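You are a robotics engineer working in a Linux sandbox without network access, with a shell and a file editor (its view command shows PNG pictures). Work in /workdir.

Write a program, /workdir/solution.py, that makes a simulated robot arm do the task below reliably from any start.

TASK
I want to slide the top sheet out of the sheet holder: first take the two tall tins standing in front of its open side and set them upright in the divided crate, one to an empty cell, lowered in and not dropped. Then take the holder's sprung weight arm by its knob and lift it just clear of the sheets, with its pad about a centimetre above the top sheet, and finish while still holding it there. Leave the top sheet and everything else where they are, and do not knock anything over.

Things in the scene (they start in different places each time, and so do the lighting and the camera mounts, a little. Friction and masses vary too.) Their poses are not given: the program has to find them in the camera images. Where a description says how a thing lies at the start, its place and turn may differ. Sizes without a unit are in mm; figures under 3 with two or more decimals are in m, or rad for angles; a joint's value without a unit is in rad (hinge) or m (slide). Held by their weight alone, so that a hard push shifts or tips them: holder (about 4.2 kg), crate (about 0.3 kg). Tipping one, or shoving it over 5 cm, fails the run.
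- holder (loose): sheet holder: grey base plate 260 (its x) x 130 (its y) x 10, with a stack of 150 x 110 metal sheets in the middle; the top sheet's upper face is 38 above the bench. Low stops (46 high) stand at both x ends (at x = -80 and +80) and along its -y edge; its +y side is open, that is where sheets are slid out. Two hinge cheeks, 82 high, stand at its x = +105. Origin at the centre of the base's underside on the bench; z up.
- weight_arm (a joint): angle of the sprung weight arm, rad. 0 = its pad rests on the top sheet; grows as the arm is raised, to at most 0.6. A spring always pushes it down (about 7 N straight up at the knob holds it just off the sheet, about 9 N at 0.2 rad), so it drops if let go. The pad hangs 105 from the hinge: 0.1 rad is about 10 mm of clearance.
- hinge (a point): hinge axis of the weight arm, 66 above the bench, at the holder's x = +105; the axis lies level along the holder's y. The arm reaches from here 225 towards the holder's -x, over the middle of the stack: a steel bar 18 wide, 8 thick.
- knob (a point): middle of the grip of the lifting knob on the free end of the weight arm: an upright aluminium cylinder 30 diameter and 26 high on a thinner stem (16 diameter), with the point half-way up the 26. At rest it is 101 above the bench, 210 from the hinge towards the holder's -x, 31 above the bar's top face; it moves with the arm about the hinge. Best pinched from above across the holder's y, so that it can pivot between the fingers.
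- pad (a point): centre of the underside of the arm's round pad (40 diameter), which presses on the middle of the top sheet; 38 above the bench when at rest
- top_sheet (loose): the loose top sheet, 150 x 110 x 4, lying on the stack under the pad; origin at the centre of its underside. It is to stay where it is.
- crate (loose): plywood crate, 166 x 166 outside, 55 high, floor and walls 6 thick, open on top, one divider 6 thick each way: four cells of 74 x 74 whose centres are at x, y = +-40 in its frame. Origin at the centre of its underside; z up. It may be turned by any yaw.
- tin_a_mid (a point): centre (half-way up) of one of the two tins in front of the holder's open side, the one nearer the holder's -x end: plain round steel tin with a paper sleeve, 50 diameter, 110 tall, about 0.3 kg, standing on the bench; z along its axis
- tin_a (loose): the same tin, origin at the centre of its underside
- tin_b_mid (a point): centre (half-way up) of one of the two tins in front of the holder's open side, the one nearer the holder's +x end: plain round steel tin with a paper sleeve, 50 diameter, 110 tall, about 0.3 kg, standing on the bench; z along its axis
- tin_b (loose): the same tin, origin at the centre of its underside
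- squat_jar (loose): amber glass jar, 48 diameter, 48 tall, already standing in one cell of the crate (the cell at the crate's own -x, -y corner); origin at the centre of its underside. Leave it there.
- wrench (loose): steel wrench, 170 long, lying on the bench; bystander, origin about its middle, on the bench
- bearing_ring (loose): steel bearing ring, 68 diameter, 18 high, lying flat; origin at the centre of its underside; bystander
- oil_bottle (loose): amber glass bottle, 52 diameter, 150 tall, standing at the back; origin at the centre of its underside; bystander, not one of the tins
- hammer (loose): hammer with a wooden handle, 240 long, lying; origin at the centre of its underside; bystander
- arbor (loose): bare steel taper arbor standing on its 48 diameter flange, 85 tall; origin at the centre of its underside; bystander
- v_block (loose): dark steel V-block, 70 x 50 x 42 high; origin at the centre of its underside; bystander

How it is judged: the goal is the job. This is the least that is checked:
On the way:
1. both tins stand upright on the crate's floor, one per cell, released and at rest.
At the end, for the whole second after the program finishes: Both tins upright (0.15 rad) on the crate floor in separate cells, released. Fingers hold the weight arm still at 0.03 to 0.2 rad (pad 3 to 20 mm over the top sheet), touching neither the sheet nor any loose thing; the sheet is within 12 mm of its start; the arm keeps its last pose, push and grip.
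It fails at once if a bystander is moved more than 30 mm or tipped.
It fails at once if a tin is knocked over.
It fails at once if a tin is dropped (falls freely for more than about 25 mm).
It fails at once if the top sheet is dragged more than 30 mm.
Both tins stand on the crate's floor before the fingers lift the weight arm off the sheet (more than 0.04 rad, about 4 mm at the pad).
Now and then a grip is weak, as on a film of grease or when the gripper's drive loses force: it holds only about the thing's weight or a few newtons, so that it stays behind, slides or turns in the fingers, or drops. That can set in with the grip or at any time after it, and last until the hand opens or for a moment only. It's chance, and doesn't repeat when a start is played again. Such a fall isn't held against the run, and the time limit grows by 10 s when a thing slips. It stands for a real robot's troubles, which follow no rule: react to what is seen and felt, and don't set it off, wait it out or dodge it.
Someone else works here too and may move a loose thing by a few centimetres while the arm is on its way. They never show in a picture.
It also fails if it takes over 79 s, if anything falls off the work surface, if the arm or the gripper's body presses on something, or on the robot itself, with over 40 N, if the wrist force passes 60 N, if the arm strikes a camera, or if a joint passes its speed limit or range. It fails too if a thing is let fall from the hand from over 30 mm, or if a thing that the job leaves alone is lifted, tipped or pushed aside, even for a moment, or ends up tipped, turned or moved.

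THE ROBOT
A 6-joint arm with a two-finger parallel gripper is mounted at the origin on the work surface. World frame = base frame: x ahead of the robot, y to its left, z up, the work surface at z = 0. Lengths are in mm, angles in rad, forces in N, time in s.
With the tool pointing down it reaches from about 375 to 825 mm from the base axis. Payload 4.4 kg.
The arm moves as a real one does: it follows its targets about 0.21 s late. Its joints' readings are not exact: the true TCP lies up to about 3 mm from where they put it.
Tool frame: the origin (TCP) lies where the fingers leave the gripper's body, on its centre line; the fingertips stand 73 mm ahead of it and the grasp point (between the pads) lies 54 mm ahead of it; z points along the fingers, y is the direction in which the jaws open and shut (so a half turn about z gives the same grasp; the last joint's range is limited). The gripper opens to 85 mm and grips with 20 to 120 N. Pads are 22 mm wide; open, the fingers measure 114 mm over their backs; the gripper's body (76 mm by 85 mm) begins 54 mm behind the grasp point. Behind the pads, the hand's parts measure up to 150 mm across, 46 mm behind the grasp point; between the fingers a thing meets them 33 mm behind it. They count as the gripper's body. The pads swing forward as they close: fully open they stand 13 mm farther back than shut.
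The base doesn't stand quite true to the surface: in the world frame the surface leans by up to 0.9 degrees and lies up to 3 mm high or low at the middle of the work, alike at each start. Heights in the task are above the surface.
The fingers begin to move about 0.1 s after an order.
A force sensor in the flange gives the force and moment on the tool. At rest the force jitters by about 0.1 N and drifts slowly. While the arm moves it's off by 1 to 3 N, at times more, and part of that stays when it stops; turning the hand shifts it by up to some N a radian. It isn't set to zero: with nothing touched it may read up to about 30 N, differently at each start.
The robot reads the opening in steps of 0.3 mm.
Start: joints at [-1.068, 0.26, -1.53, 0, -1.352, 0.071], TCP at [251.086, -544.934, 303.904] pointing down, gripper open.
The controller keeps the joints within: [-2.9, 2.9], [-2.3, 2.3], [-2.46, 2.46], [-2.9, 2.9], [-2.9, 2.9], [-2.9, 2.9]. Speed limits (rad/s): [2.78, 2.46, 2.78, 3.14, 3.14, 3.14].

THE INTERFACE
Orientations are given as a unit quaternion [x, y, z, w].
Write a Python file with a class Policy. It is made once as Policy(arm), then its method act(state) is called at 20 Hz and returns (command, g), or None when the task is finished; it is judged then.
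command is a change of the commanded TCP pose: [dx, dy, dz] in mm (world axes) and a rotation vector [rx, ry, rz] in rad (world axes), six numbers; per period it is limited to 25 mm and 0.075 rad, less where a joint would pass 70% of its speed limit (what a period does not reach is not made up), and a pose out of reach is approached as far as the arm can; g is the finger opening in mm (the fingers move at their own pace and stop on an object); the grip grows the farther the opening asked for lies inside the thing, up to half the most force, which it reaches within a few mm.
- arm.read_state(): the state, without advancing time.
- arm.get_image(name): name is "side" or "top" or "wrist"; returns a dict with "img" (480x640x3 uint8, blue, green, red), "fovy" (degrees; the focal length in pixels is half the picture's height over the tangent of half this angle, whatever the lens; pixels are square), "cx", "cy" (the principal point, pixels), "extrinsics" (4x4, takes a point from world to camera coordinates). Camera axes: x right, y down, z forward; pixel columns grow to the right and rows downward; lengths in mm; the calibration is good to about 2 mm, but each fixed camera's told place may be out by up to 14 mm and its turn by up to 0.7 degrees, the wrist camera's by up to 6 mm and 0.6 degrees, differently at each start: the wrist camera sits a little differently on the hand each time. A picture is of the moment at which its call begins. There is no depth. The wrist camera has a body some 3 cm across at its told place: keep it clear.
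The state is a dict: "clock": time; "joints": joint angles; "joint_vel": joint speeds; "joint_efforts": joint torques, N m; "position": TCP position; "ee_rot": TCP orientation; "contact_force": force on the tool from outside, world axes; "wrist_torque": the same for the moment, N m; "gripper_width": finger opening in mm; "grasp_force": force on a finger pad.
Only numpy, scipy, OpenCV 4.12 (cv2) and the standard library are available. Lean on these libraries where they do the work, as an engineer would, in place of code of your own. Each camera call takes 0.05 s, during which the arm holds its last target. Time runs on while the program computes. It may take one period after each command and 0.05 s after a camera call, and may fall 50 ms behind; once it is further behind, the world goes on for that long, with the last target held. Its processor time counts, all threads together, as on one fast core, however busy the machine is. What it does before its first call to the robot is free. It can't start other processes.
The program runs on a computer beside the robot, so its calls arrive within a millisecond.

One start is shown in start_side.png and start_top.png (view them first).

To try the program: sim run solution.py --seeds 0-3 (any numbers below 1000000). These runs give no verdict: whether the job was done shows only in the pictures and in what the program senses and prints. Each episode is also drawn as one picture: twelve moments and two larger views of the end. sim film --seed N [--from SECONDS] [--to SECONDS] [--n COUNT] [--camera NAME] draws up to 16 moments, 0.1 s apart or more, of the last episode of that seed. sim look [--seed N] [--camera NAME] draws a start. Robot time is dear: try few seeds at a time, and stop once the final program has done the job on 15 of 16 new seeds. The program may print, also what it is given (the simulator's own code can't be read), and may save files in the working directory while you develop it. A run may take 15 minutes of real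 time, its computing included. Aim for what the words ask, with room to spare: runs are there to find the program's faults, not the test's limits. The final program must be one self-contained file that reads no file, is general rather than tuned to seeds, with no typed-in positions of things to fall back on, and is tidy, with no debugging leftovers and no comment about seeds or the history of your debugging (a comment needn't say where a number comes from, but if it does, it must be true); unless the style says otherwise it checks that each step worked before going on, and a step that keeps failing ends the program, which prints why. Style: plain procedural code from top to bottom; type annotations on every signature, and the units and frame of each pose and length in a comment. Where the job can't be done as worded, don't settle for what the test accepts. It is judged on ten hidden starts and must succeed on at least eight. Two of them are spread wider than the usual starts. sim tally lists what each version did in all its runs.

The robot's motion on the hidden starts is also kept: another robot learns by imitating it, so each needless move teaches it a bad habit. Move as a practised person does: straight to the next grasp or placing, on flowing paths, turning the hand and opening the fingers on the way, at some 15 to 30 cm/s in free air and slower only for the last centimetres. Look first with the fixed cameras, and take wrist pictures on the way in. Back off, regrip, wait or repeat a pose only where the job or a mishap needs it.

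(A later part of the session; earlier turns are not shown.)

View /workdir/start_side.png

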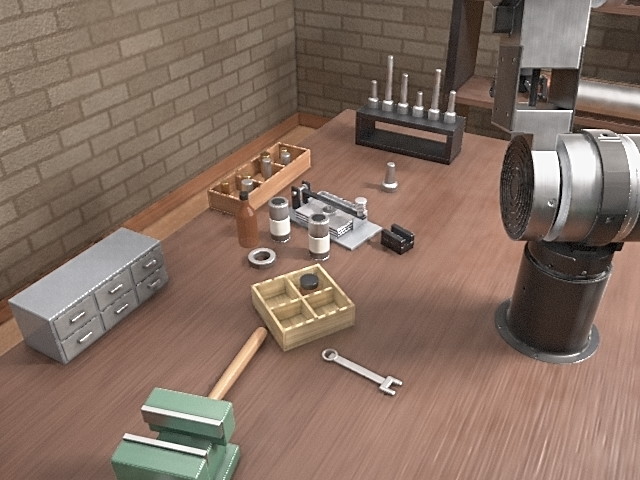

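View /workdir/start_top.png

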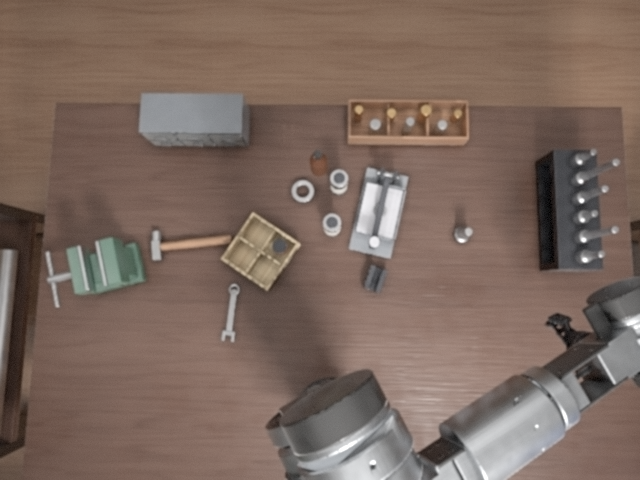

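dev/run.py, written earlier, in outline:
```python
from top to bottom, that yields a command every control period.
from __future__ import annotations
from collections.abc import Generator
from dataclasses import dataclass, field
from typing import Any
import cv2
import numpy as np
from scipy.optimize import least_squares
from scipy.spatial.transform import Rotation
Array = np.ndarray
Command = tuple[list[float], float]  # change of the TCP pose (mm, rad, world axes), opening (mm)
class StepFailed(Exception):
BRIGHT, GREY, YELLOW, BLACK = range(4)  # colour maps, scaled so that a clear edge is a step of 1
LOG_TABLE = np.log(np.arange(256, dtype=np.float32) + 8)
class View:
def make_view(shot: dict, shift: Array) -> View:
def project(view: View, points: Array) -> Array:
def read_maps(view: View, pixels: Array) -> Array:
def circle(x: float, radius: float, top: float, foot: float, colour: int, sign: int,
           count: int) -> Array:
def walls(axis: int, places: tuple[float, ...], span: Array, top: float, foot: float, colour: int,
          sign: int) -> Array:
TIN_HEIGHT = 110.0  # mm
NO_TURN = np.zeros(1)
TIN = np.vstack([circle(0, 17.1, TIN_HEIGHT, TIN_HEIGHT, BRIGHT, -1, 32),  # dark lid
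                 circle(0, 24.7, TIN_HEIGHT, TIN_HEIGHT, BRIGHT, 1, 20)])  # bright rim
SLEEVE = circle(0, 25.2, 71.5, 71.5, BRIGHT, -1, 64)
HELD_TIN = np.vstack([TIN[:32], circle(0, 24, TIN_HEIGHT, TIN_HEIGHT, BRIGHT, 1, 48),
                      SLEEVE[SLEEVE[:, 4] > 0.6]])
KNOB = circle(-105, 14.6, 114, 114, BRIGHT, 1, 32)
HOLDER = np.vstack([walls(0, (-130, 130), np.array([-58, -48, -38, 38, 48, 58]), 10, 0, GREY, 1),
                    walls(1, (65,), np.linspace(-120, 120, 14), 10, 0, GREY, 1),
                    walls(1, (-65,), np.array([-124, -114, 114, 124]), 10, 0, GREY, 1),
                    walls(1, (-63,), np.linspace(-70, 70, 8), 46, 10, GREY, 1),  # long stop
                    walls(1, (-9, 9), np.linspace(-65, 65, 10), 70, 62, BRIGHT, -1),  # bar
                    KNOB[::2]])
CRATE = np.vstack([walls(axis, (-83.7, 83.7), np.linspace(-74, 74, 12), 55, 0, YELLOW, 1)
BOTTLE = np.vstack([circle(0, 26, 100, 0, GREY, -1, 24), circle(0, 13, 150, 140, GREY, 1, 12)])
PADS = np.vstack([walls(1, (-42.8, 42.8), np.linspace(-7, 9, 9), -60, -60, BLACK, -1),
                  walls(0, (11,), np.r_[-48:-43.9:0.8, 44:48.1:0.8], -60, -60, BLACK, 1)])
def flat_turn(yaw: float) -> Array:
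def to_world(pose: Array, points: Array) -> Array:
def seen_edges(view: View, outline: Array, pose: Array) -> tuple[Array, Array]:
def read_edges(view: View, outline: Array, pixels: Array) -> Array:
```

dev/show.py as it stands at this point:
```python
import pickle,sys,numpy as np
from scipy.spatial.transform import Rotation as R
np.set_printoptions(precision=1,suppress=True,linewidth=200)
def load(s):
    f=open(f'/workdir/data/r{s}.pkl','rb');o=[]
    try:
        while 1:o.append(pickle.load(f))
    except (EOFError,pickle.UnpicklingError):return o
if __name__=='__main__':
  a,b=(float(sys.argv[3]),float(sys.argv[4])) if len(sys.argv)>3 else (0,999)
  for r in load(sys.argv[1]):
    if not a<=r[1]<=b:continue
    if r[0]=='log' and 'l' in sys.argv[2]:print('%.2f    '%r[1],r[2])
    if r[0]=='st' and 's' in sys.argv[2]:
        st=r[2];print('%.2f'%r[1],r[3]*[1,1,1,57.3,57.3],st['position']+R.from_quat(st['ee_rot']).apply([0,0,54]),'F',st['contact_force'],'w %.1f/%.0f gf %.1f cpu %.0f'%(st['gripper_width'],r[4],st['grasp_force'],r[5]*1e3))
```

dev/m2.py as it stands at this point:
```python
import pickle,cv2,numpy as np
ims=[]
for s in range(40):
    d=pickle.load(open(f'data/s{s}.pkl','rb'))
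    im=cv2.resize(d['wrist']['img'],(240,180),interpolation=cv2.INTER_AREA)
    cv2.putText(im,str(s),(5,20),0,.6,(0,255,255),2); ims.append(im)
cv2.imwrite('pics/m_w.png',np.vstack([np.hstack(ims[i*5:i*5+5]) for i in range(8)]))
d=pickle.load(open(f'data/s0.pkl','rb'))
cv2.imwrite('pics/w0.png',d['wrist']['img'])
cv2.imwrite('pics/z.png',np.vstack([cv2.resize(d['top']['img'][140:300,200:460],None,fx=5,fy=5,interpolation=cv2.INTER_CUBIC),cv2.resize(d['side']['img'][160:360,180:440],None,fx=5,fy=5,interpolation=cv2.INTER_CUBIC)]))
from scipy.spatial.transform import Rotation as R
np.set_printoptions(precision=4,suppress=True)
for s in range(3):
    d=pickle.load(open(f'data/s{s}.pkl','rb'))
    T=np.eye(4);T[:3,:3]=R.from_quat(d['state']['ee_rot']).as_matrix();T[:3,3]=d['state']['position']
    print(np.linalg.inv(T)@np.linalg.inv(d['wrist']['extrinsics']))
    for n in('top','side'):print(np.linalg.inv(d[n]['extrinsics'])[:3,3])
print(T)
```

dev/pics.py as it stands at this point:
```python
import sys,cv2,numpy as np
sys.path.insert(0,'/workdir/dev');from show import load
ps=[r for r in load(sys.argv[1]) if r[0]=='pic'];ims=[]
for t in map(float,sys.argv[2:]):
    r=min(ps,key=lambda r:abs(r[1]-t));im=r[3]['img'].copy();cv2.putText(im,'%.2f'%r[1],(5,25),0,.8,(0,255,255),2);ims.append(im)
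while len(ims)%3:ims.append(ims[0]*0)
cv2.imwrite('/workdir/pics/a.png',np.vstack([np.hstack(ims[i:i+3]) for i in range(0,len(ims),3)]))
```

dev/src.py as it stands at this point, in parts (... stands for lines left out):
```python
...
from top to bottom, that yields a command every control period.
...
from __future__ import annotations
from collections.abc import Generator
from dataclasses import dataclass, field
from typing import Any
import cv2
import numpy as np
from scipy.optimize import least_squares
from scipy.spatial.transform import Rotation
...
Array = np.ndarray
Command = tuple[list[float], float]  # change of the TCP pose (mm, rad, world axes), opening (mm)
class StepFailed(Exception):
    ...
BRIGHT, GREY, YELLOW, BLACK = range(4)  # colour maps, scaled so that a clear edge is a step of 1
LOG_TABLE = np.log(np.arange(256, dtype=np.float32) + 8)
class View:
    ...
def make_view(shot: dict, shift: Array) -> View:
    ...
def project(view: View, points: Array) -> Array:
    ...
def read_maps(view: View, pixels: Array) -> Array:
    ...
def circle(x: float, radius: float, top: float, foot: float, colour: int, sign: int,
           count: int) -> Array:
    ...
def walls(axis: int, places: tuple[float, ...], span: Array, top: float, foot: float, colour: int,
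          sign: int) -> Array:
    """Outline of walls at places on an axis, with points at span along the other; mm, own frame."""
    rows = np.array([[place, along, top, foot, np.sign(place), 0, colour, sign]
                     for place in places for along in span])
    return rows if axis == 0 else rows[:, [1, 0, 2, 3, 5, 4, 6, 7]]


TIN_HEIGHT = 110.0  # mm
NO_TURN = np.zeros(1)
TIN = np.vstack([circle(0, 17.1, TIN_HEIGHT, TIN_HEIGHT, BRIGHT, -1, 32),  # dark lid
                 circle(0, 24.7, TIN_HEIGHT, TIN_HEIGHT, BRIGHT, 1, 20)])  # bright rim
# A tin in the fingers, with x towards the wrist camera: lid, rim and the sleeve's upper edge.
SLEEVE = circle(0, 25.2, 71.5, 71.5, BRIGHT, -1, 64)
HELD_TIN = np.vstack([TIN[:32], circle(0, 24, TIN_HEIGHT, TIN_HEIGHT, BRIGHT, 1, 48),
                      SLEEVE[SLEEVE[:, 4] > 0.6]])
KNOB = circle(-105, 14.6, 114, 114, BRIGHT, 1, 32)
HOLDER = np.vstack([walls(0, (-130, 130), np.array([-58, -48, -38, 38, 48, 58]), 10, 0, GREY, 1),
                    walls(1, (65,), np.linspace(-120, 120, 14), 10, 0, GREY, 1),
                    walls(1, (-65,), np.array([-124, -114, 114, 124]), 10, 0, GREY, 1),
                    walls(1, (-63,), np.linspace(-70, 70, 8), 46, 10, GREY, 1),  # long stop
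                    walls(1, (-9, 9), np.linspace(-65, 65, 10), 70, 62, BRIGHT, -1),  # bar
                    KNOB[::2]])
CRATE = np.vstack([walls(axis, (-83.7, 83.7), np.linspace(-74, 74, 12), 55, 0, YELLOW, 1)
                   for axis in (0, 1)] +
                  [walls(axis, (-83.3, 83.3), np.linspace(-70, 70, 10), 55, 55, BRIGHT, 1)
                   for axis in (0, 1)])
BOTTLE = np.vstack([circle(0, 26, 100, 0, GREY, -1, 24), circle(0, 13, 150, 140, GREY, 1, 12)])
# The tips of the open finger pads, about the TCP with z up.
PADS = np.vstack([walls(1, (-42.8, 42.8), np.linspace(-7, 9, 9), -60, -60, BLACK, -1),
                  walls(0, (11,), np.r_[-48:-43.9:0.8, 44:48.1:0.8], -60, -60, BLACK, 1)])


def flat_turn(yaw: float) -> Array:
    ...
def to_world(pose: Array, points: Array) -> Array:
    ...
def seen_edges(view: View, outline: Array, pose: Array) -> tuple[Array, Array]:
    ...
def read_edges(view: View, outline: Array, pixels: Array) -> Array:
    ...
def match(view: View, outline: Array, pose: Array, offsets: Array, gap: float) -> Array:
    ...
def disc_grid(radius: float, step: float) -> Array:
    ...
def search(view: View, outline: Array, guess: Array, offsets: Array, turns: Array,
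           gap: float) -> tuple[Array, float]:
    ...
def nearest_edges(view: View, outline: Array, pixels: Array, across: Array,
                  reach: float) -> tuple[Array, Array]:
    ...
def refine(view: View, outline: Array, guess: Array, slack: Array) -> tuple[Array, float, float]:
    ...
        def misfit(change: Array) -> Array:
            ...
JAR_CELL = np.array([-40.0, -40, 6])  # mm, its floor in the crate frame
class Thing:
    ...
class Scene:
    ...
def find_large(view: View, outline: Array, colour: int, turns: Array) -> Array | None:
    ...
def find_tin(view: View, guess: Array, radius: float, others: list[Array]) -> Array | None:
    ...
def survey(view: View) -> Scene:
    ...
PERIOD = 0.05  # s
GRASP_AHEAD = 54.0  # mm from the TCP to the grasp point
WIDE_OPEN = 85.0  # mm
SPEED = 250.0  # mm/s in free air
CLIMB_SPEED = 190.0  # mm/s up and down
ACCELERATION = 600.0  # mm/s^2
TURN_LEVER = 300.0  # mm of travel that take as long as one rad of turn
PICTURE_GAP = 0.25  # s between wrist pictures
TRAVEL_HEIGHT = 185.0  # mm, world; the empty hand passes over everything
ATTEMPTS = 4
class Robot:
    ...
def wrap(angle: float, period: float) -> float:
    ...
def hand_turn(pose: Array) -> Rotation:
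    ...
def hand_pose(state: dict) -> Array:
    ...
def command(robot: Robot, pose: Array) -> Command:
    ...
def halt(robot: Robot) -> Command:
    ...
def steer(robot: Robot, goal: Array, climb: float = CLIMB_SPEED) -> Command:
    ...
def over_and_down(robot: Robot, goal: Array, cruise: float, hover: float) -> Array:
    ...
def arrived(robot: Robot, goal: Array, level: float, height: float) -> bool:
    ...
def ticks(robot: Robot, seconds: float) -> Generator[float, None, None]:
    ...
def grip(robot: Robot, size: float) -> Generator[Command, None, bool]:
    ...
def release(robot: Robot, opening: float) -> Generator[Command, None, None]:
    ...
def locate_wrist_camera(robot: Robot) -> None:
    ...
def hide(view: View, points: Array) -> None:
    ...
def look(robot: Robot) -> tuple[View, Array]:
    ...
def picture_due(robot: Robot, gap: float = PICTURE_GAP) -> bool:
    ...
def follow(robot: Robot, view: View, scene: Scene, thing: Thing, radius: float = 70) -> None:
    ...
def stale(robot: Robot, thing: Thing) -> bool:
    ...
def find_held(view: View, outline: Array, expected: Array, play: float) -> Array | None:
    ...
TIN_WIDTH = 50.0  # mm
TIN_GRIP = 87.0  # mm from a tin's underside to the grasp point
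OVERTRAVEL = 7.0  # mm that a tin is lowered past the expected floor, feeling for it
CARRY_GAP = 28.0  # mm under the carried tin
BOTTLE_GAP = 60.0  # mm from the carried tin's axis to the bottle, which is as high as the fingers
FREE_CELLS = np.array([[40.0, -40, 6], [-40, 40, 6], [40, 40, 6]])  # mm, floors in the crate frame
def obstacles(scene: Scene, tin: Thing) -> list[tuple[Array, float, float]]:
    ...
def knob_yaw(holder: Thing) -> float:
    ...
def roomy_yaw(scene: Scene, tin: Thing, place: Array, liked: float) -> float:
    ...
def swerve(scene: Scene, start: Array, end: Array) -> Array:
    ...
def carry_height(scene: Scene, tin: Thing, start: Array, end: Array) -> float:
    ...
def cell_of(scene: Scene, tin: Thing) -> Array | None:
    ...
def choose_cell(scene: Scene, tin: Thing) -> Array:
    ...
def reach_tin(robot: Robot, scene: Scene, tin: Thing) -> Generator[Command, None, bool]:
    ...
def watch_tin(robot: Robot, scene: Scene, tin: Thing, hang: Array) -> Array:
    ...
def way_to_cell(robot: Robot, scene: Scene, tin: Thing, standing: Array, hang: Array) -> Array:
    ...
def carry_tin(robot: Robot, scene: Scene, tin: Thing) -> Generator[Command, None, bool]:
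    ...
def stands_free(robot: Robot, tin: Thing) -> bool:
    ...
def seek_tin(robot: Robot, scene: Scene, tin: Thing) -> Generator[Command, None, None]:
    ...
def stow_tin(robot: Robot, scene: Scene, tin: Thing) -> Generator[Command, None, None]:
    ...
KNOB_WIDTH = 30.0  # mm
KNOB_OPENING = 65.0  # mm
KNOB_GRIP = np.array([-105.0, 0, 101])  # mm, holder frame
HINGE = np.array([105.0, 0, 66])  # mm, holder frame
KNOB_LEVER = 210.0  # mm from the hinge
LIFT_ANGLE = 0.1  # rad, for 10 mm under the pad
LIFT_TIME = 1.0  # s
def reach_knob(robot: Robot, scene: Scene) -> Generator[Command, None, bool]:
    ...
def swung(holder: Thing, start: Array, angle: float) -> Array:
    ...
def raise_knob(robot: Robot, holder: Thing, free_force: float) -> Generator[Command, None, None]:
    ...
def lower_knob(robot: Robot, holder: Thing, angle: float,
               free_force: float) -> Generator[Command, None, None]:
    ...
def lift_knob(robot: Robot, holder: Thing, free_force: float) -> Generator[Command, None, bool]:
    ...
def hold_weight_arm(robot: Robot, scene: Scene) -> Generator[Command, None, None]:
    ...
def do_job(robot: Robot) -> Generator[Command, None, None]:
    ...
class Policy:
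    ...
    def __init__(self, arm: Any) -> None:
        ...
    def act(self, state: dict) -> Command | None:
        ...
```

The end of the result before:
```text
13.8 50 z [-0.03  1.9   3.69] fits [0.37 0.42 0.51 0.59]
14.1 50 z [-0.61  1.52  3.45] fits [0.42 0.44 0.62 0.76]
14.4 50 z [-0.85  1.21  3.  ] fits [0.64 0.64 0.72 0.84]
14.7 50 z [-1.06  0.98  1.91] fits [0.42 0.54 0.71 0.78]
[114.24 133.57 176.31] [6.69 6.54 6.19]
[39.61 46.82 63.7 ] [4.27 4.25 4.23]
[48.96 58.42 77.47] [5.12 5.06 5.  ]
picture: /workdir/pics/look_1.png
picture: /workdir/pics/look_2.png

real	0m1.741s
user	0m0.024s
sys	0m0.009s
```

```bash
cd /workdir; sed -i 's/circle(-105, 14.6,/circle(-105, 14.4,/' dev/src.py; cat dev/src.py dev/wrap.py > dev/run.py; mkdir -p data/tops; for s in $(seq 100 279); do p=$(sim look --seed $s --camera top | awk '{print $2}'); mv $p data/tops/$s.png; done
cat > dev/t10.py <<'E'
import sys;sys.path.insert(0,'dev')
from run import *
import glob
d=pickle.load(open('data/s0.pkl','rb'))['top'];rng=np.random.default_rng(0);ims=[];out=[]
for f in sorted(glob.glob('data/tops/*.png')):
    im=cv2.imread(f);R=[]
    for dim in (0,1):
        x=np.clip(im*.33+rng.normal(0,3.5,im.shape[:2])[...,None]+rng.normal(0,1.5,im.shape),0,255).astype(np.uint8) if dim else im
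        v=make_view({**d,'img':x},np.zeros(3))
        try:sc=survey(v);R.append(sc)
        except StepFailed as e:print(f,dim,e);R.append(None)
    sc=R[0]
    if sc is None:continue
    if R[1]:
        e=[np.abs(a.pose-b.pose)*[1,1,0,0] for a,b in zip([sc.holder,sc.crate,*sc.tins,*sc.bottles],[R[1].holder,R[1].crate,*R[1].tins,*R[1].bottles])]
        if np.max(e)>14 or len(sc.bottles)!=len(R[1].bottles) or abs(wrap(sc.crate.pose[3]-R[1].crate.pose[3],2*np.pi))>.3:print(f,'dim differs',np.max(e,1),len(sc.bottles),len(R[1].bottles))
    v=make_view({**d,'img':im},np.zeros(3));im=cv2.resize(im,None,fx=2,fy=2)
    for x in [sc.holder,sc.crate,*sc.tins,*sc.bottles]:
        for q in project(v,to_world(x.pose,seen_edges(v,x.outline,x.pose)[0]))*2+.5:cv2.circle(im,tuple(np.round(q).astype(int)),2,(0,255,0),-1)
    cv2.circle(im,tuple((project(v,to_world(sc.crate.pose,[-40,-40,54]))*2).astype(int)),6,(0,0,255),-1)
    t=cv2.resize(im[240:680,340:980],(192,132),interpolation=cv2.INTER_AREA);cv2.putText(t,f[-7:-4],(2,128),0,.4,(0,255,255),1);ims.append(t)
    out.append([int(f[-7:-4]),*sc.holder.pose[[0,1]],wrap(sc.holder.pose[3],6.283)*57,*sc.crate.pose[:2],np.hypot(*sc.tins[1].pose[:2]),np.hypot(*sc.tins[0].pose[:2]),np.hypot(*sc.crate.pose[:2]),min([np.linalg.norm((b.pose-t.pose)[:2]) for b in sc.bottles for t in sc.tins]+[999]),im.mean()])
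while len(ims)%10:ims.append(ims[0]*0)
cv2.imwrite('pics/a.png',np.vstack([np.hstack(ims[i:i+10]) for i in range(0,len(ims),10)]))
o=np.array(out)
for j,n in enumerate('hx hy hyaw cx cy rb ra rc bottle bright'.split(),1):
    k=np.argsort(o[:,j]);print(n,[(int(o[i,0]),int(o[i,j])) for i in [*k[:3],*k[-3:]]])
E
python3 dev/t10.py
```

View /workdir/pics/a.png

```text
data/tops/111.png dim differs [  1.    1.    3.    2.  107.5] 1 1
data/tops/140.png dim differs [ 0.    3.    1.81  1.81 14.17] 1 1
data/tops/176.png dim differs [  1.    0.    2.    3.  161.5] 1 1
data/tops/209.png dim differs [ 3.    0.    1.06  1.94 14.47] 1 1
data/tops/233.png dim differs [  6.     0.     1.42   1.58 161.58] 1 1
data/tops/260.png dim differs [ 0.  0.  0.  0. 90.] 1 1
data/tops/277.png dim differs [  0.   0.   0.   0. 114.] 1 1
hx [(175, 467), (257, 467), (151, 480), (113, 657), (201, 661), (171, 666)]
hy [(203, -357), (129, -333), (176, -330), (256, -73), (184, -67), (150, -54)]
hyaw [(151, -49), (175, -36), (224, -34), (222, 31), (212, 39), (269, 39)]
cx [(202, 430), (193, 430), (159, 437), (181, 577), (155, 586), (269, 597)]
cy [(170, 103), (133, 110), (144, 113), (106, 343), (209, 360), (194, 377)]
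rb [(194, 561), (126, 563), (129, 568), (155, 735), (208, 735), (104, 754)]
ra [(173, 437), (244, 439), (194, 443), (231, 613), (104, 620), (155, 622)]
rc [(202, 453), (162, 462), (108, 462), (240, 637), (181, 641), (269, 648)]
bottle [(153, 67), (256, 67), (230, 67), (257, 281), (180, 299), (224, 302)]
bright [(106, 98), (181, 99), (122, 99), (241, 123), (119, 123), (226, 127)]
```

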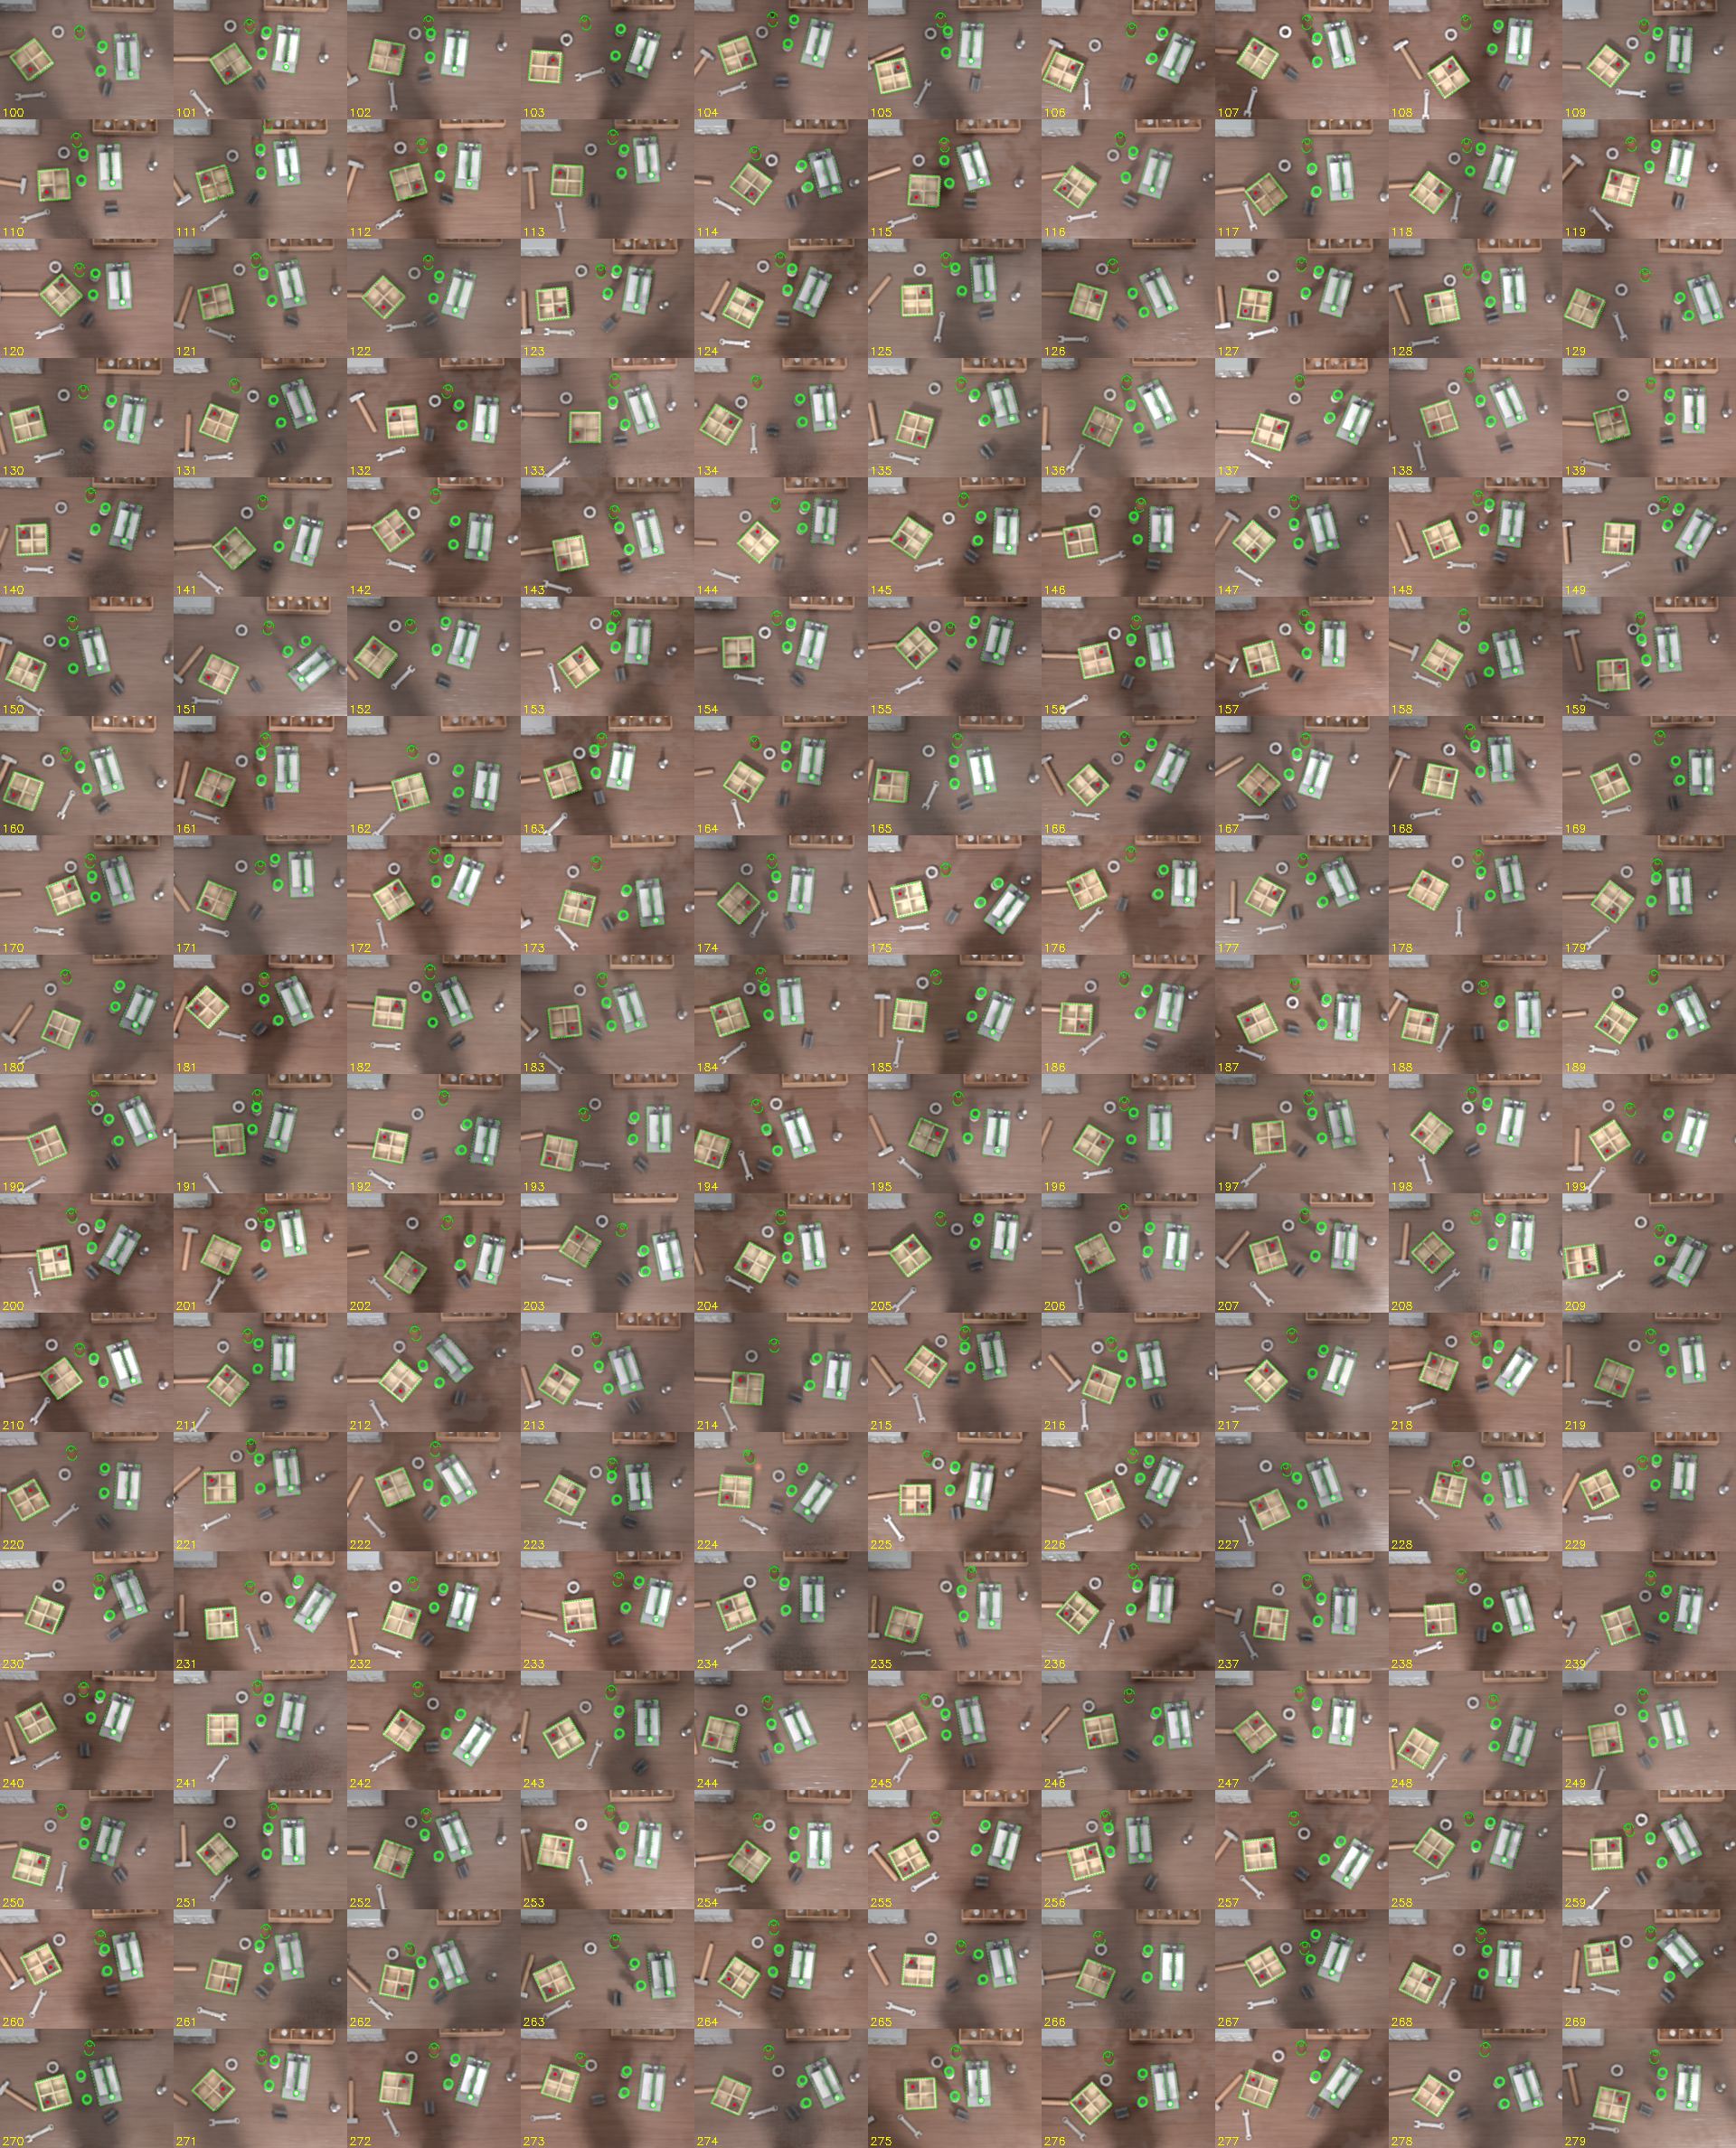

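```bash
cd /workdir; python3 - <<'E'
s=open('dev/src.py').read()
a="BOTTLE = np.vstack([circle(0, 26, 100, 0, GREY, -1, 24), circle(0, 13, 150, 140, GREY, 1, 12)])"
assert a in s
s=s.replace(a,"""BOTTLE = np.vstack([circle(0, 26, 100, 0, GREY, -1, 24), circle(0, 26, 100, 0, BRIGHT, -1, 10),
                    circle(0, 13, 150, 140, GREY, 1, 12)])  # body and cap""")
open('dev/src.py','w').write(s)
E
cat dev/src.py dev/wrap.py > dev/run.py
cat > dev/t11.py <<'E'
import sys;sys.path.insert(0,'dev')
from run import *
import glob
d=pickle.load(open('data/s0.pkl','rb'))['top'];o=[];ims=[]
for f in sorted(glob.glob('data/tops/*.png')):
    im=cv2.imread(f);v=make_view({**d,'img':im},np.zeros(3));g=np.array([600,0,0,0.]);off=disc_grid(400,6)
    sc=match(v,BOTTLE,g,off,9);i=sc.argmax();far=np.linalg.norm(off-off[i],axis=1)>45
    o.append([int(f[-7:-4]),sc[i],sc[far].max(),*(g[:2]+off[i,:2]),*(g[:2]+off[far][sc[far].argmax(),:2])])
o=np.array(o);np.set_printoptions(precision=2,suppress=True);k=np.argsort(o[:,1]-o[:,2]);print(o[k[:8]]);print(o[:,1].min(),o[:,2].max(),o[:,3:5].min(0),o[:,3:5].max(0))
ims=[cv2.resize(cv2.imread(f'data/tops/{s}.png')[110:330,190:450],None,fx=2.4,fy=2.4) for s in (111,224,231,int(o[k[0],0]),int(o[k[1],0]),int(o[k[2],0]))]
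cv2.imwrite('pics/a.png',np.vstack([np.hstack(ims[:3]),np.hstack(ims[3:])]))
# wrist bottle scores
import run
from show import load
class A:
    def __init__(s,v):s.v=v
    def read_state(s):return s.v[4]
    def get_image(s,n):return s.v[3]
for s in (5,13,15,16,18,19,21,24,27,28,29):
    ps=[r for r in load(s) if r[0]=='pic'];S=survey(make_view(ps[0][3],np.zeros(3)));b=S.bottles[0]
    r=Robot(A(ps[1]),None,np.zeros(5));locate_wrist_camera(r);o=[]
    for p in ps[2:]:
        if p[4]['gripper_width']>80 and hand_pose(p[4])[2]>150:
            r.arm=A(p);v,h=look(r);q,c=search(v,BOTTLE,b.pose,disc_grid(50,4),NO_TURN,4)
            if c>.3:o.append((round(c,2),*(q-b.pose)[:2].astype(int).tolist()))
    print(s,o)
E
python3 dev/t11.py
```

View /workdir/pics/a.png

```text
[[ 185.      0.57    0.57  876.   -258.    744.     90.  ]
 [ 194.      0.56    0.56  912.   -246.    696.    120.  ]
 [ 260.      0.53    0.53  720.    -90.    852.   -306.  ]
 [ 126.      0.65    0.65  846.   -294.    720.     72.  ]
 [ 176.      0.59    0.59  768.    -24.    930.    -84.  ]
 [ 226.      0.51    0.51  744.    -36.    900.   -174.  ]
 [ 169.      0.65    0.64  834.   -282.    750.    -72.  ]
 [ 236.      0.63    0.63  882.   -270.    768.    -42.  ]]
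0.4920266400212827 0.6950597011524698 [ 282. -318.] [930. 240.]
5 [(0.3, 4, 4), (0.53, 4, 4), (0.72, 8, 4), (0.91, 8, 4)]
13 [(0.39, -12, -20), (0.42, -16, -20), (0.51, -16, -16), (0.74, -16, -16), (0.87, -12, -16), (0.78, -12, -20), (0.75, -12, -16)]
15 [(0.4, 4, -4), (0.59, 4, -4)]
16 [(0.35, 16, 16), (0.47, 16, 16), (0.7, 16, 16), (0.73, 16, 12), (0.75, 16, 12), (0.66, 16, 12)]
18 [(0.31, 4, -4), (0.49, 4, -4), (0.73, 8, -4), (0.81, 8, -4)]
19 [(0.33, 0, -16), (0.59, -4, -12), (0.69, 0, -16), (0.72, 0, -16), (0.65, 0, -16)]
21 [(0.36, -16, -16), (0.31, -12, -12), (0.65, -12, -12), (0.65, -8, -12), (0.65, -12, -12), (0.39, -12, -12)]
24 [(0.64, 20, -20), (0.44, 20, -20), (0.33, 20, -20)]
27 [(0.58, -4, 4), (0.6, 0, 4)]
28 [(0.64, 12, -20), (0.71, 16, -20), (0.71, 16, -20), (0.51, 12, -20), (0.77, 12, -24), (0.7, 12, -20), (0.32, 16, -20)]
29 [(0.35, 8, 0), (0.61, 8, 0), (0.76, 8, 0), (0.55, 8, 4)]
```

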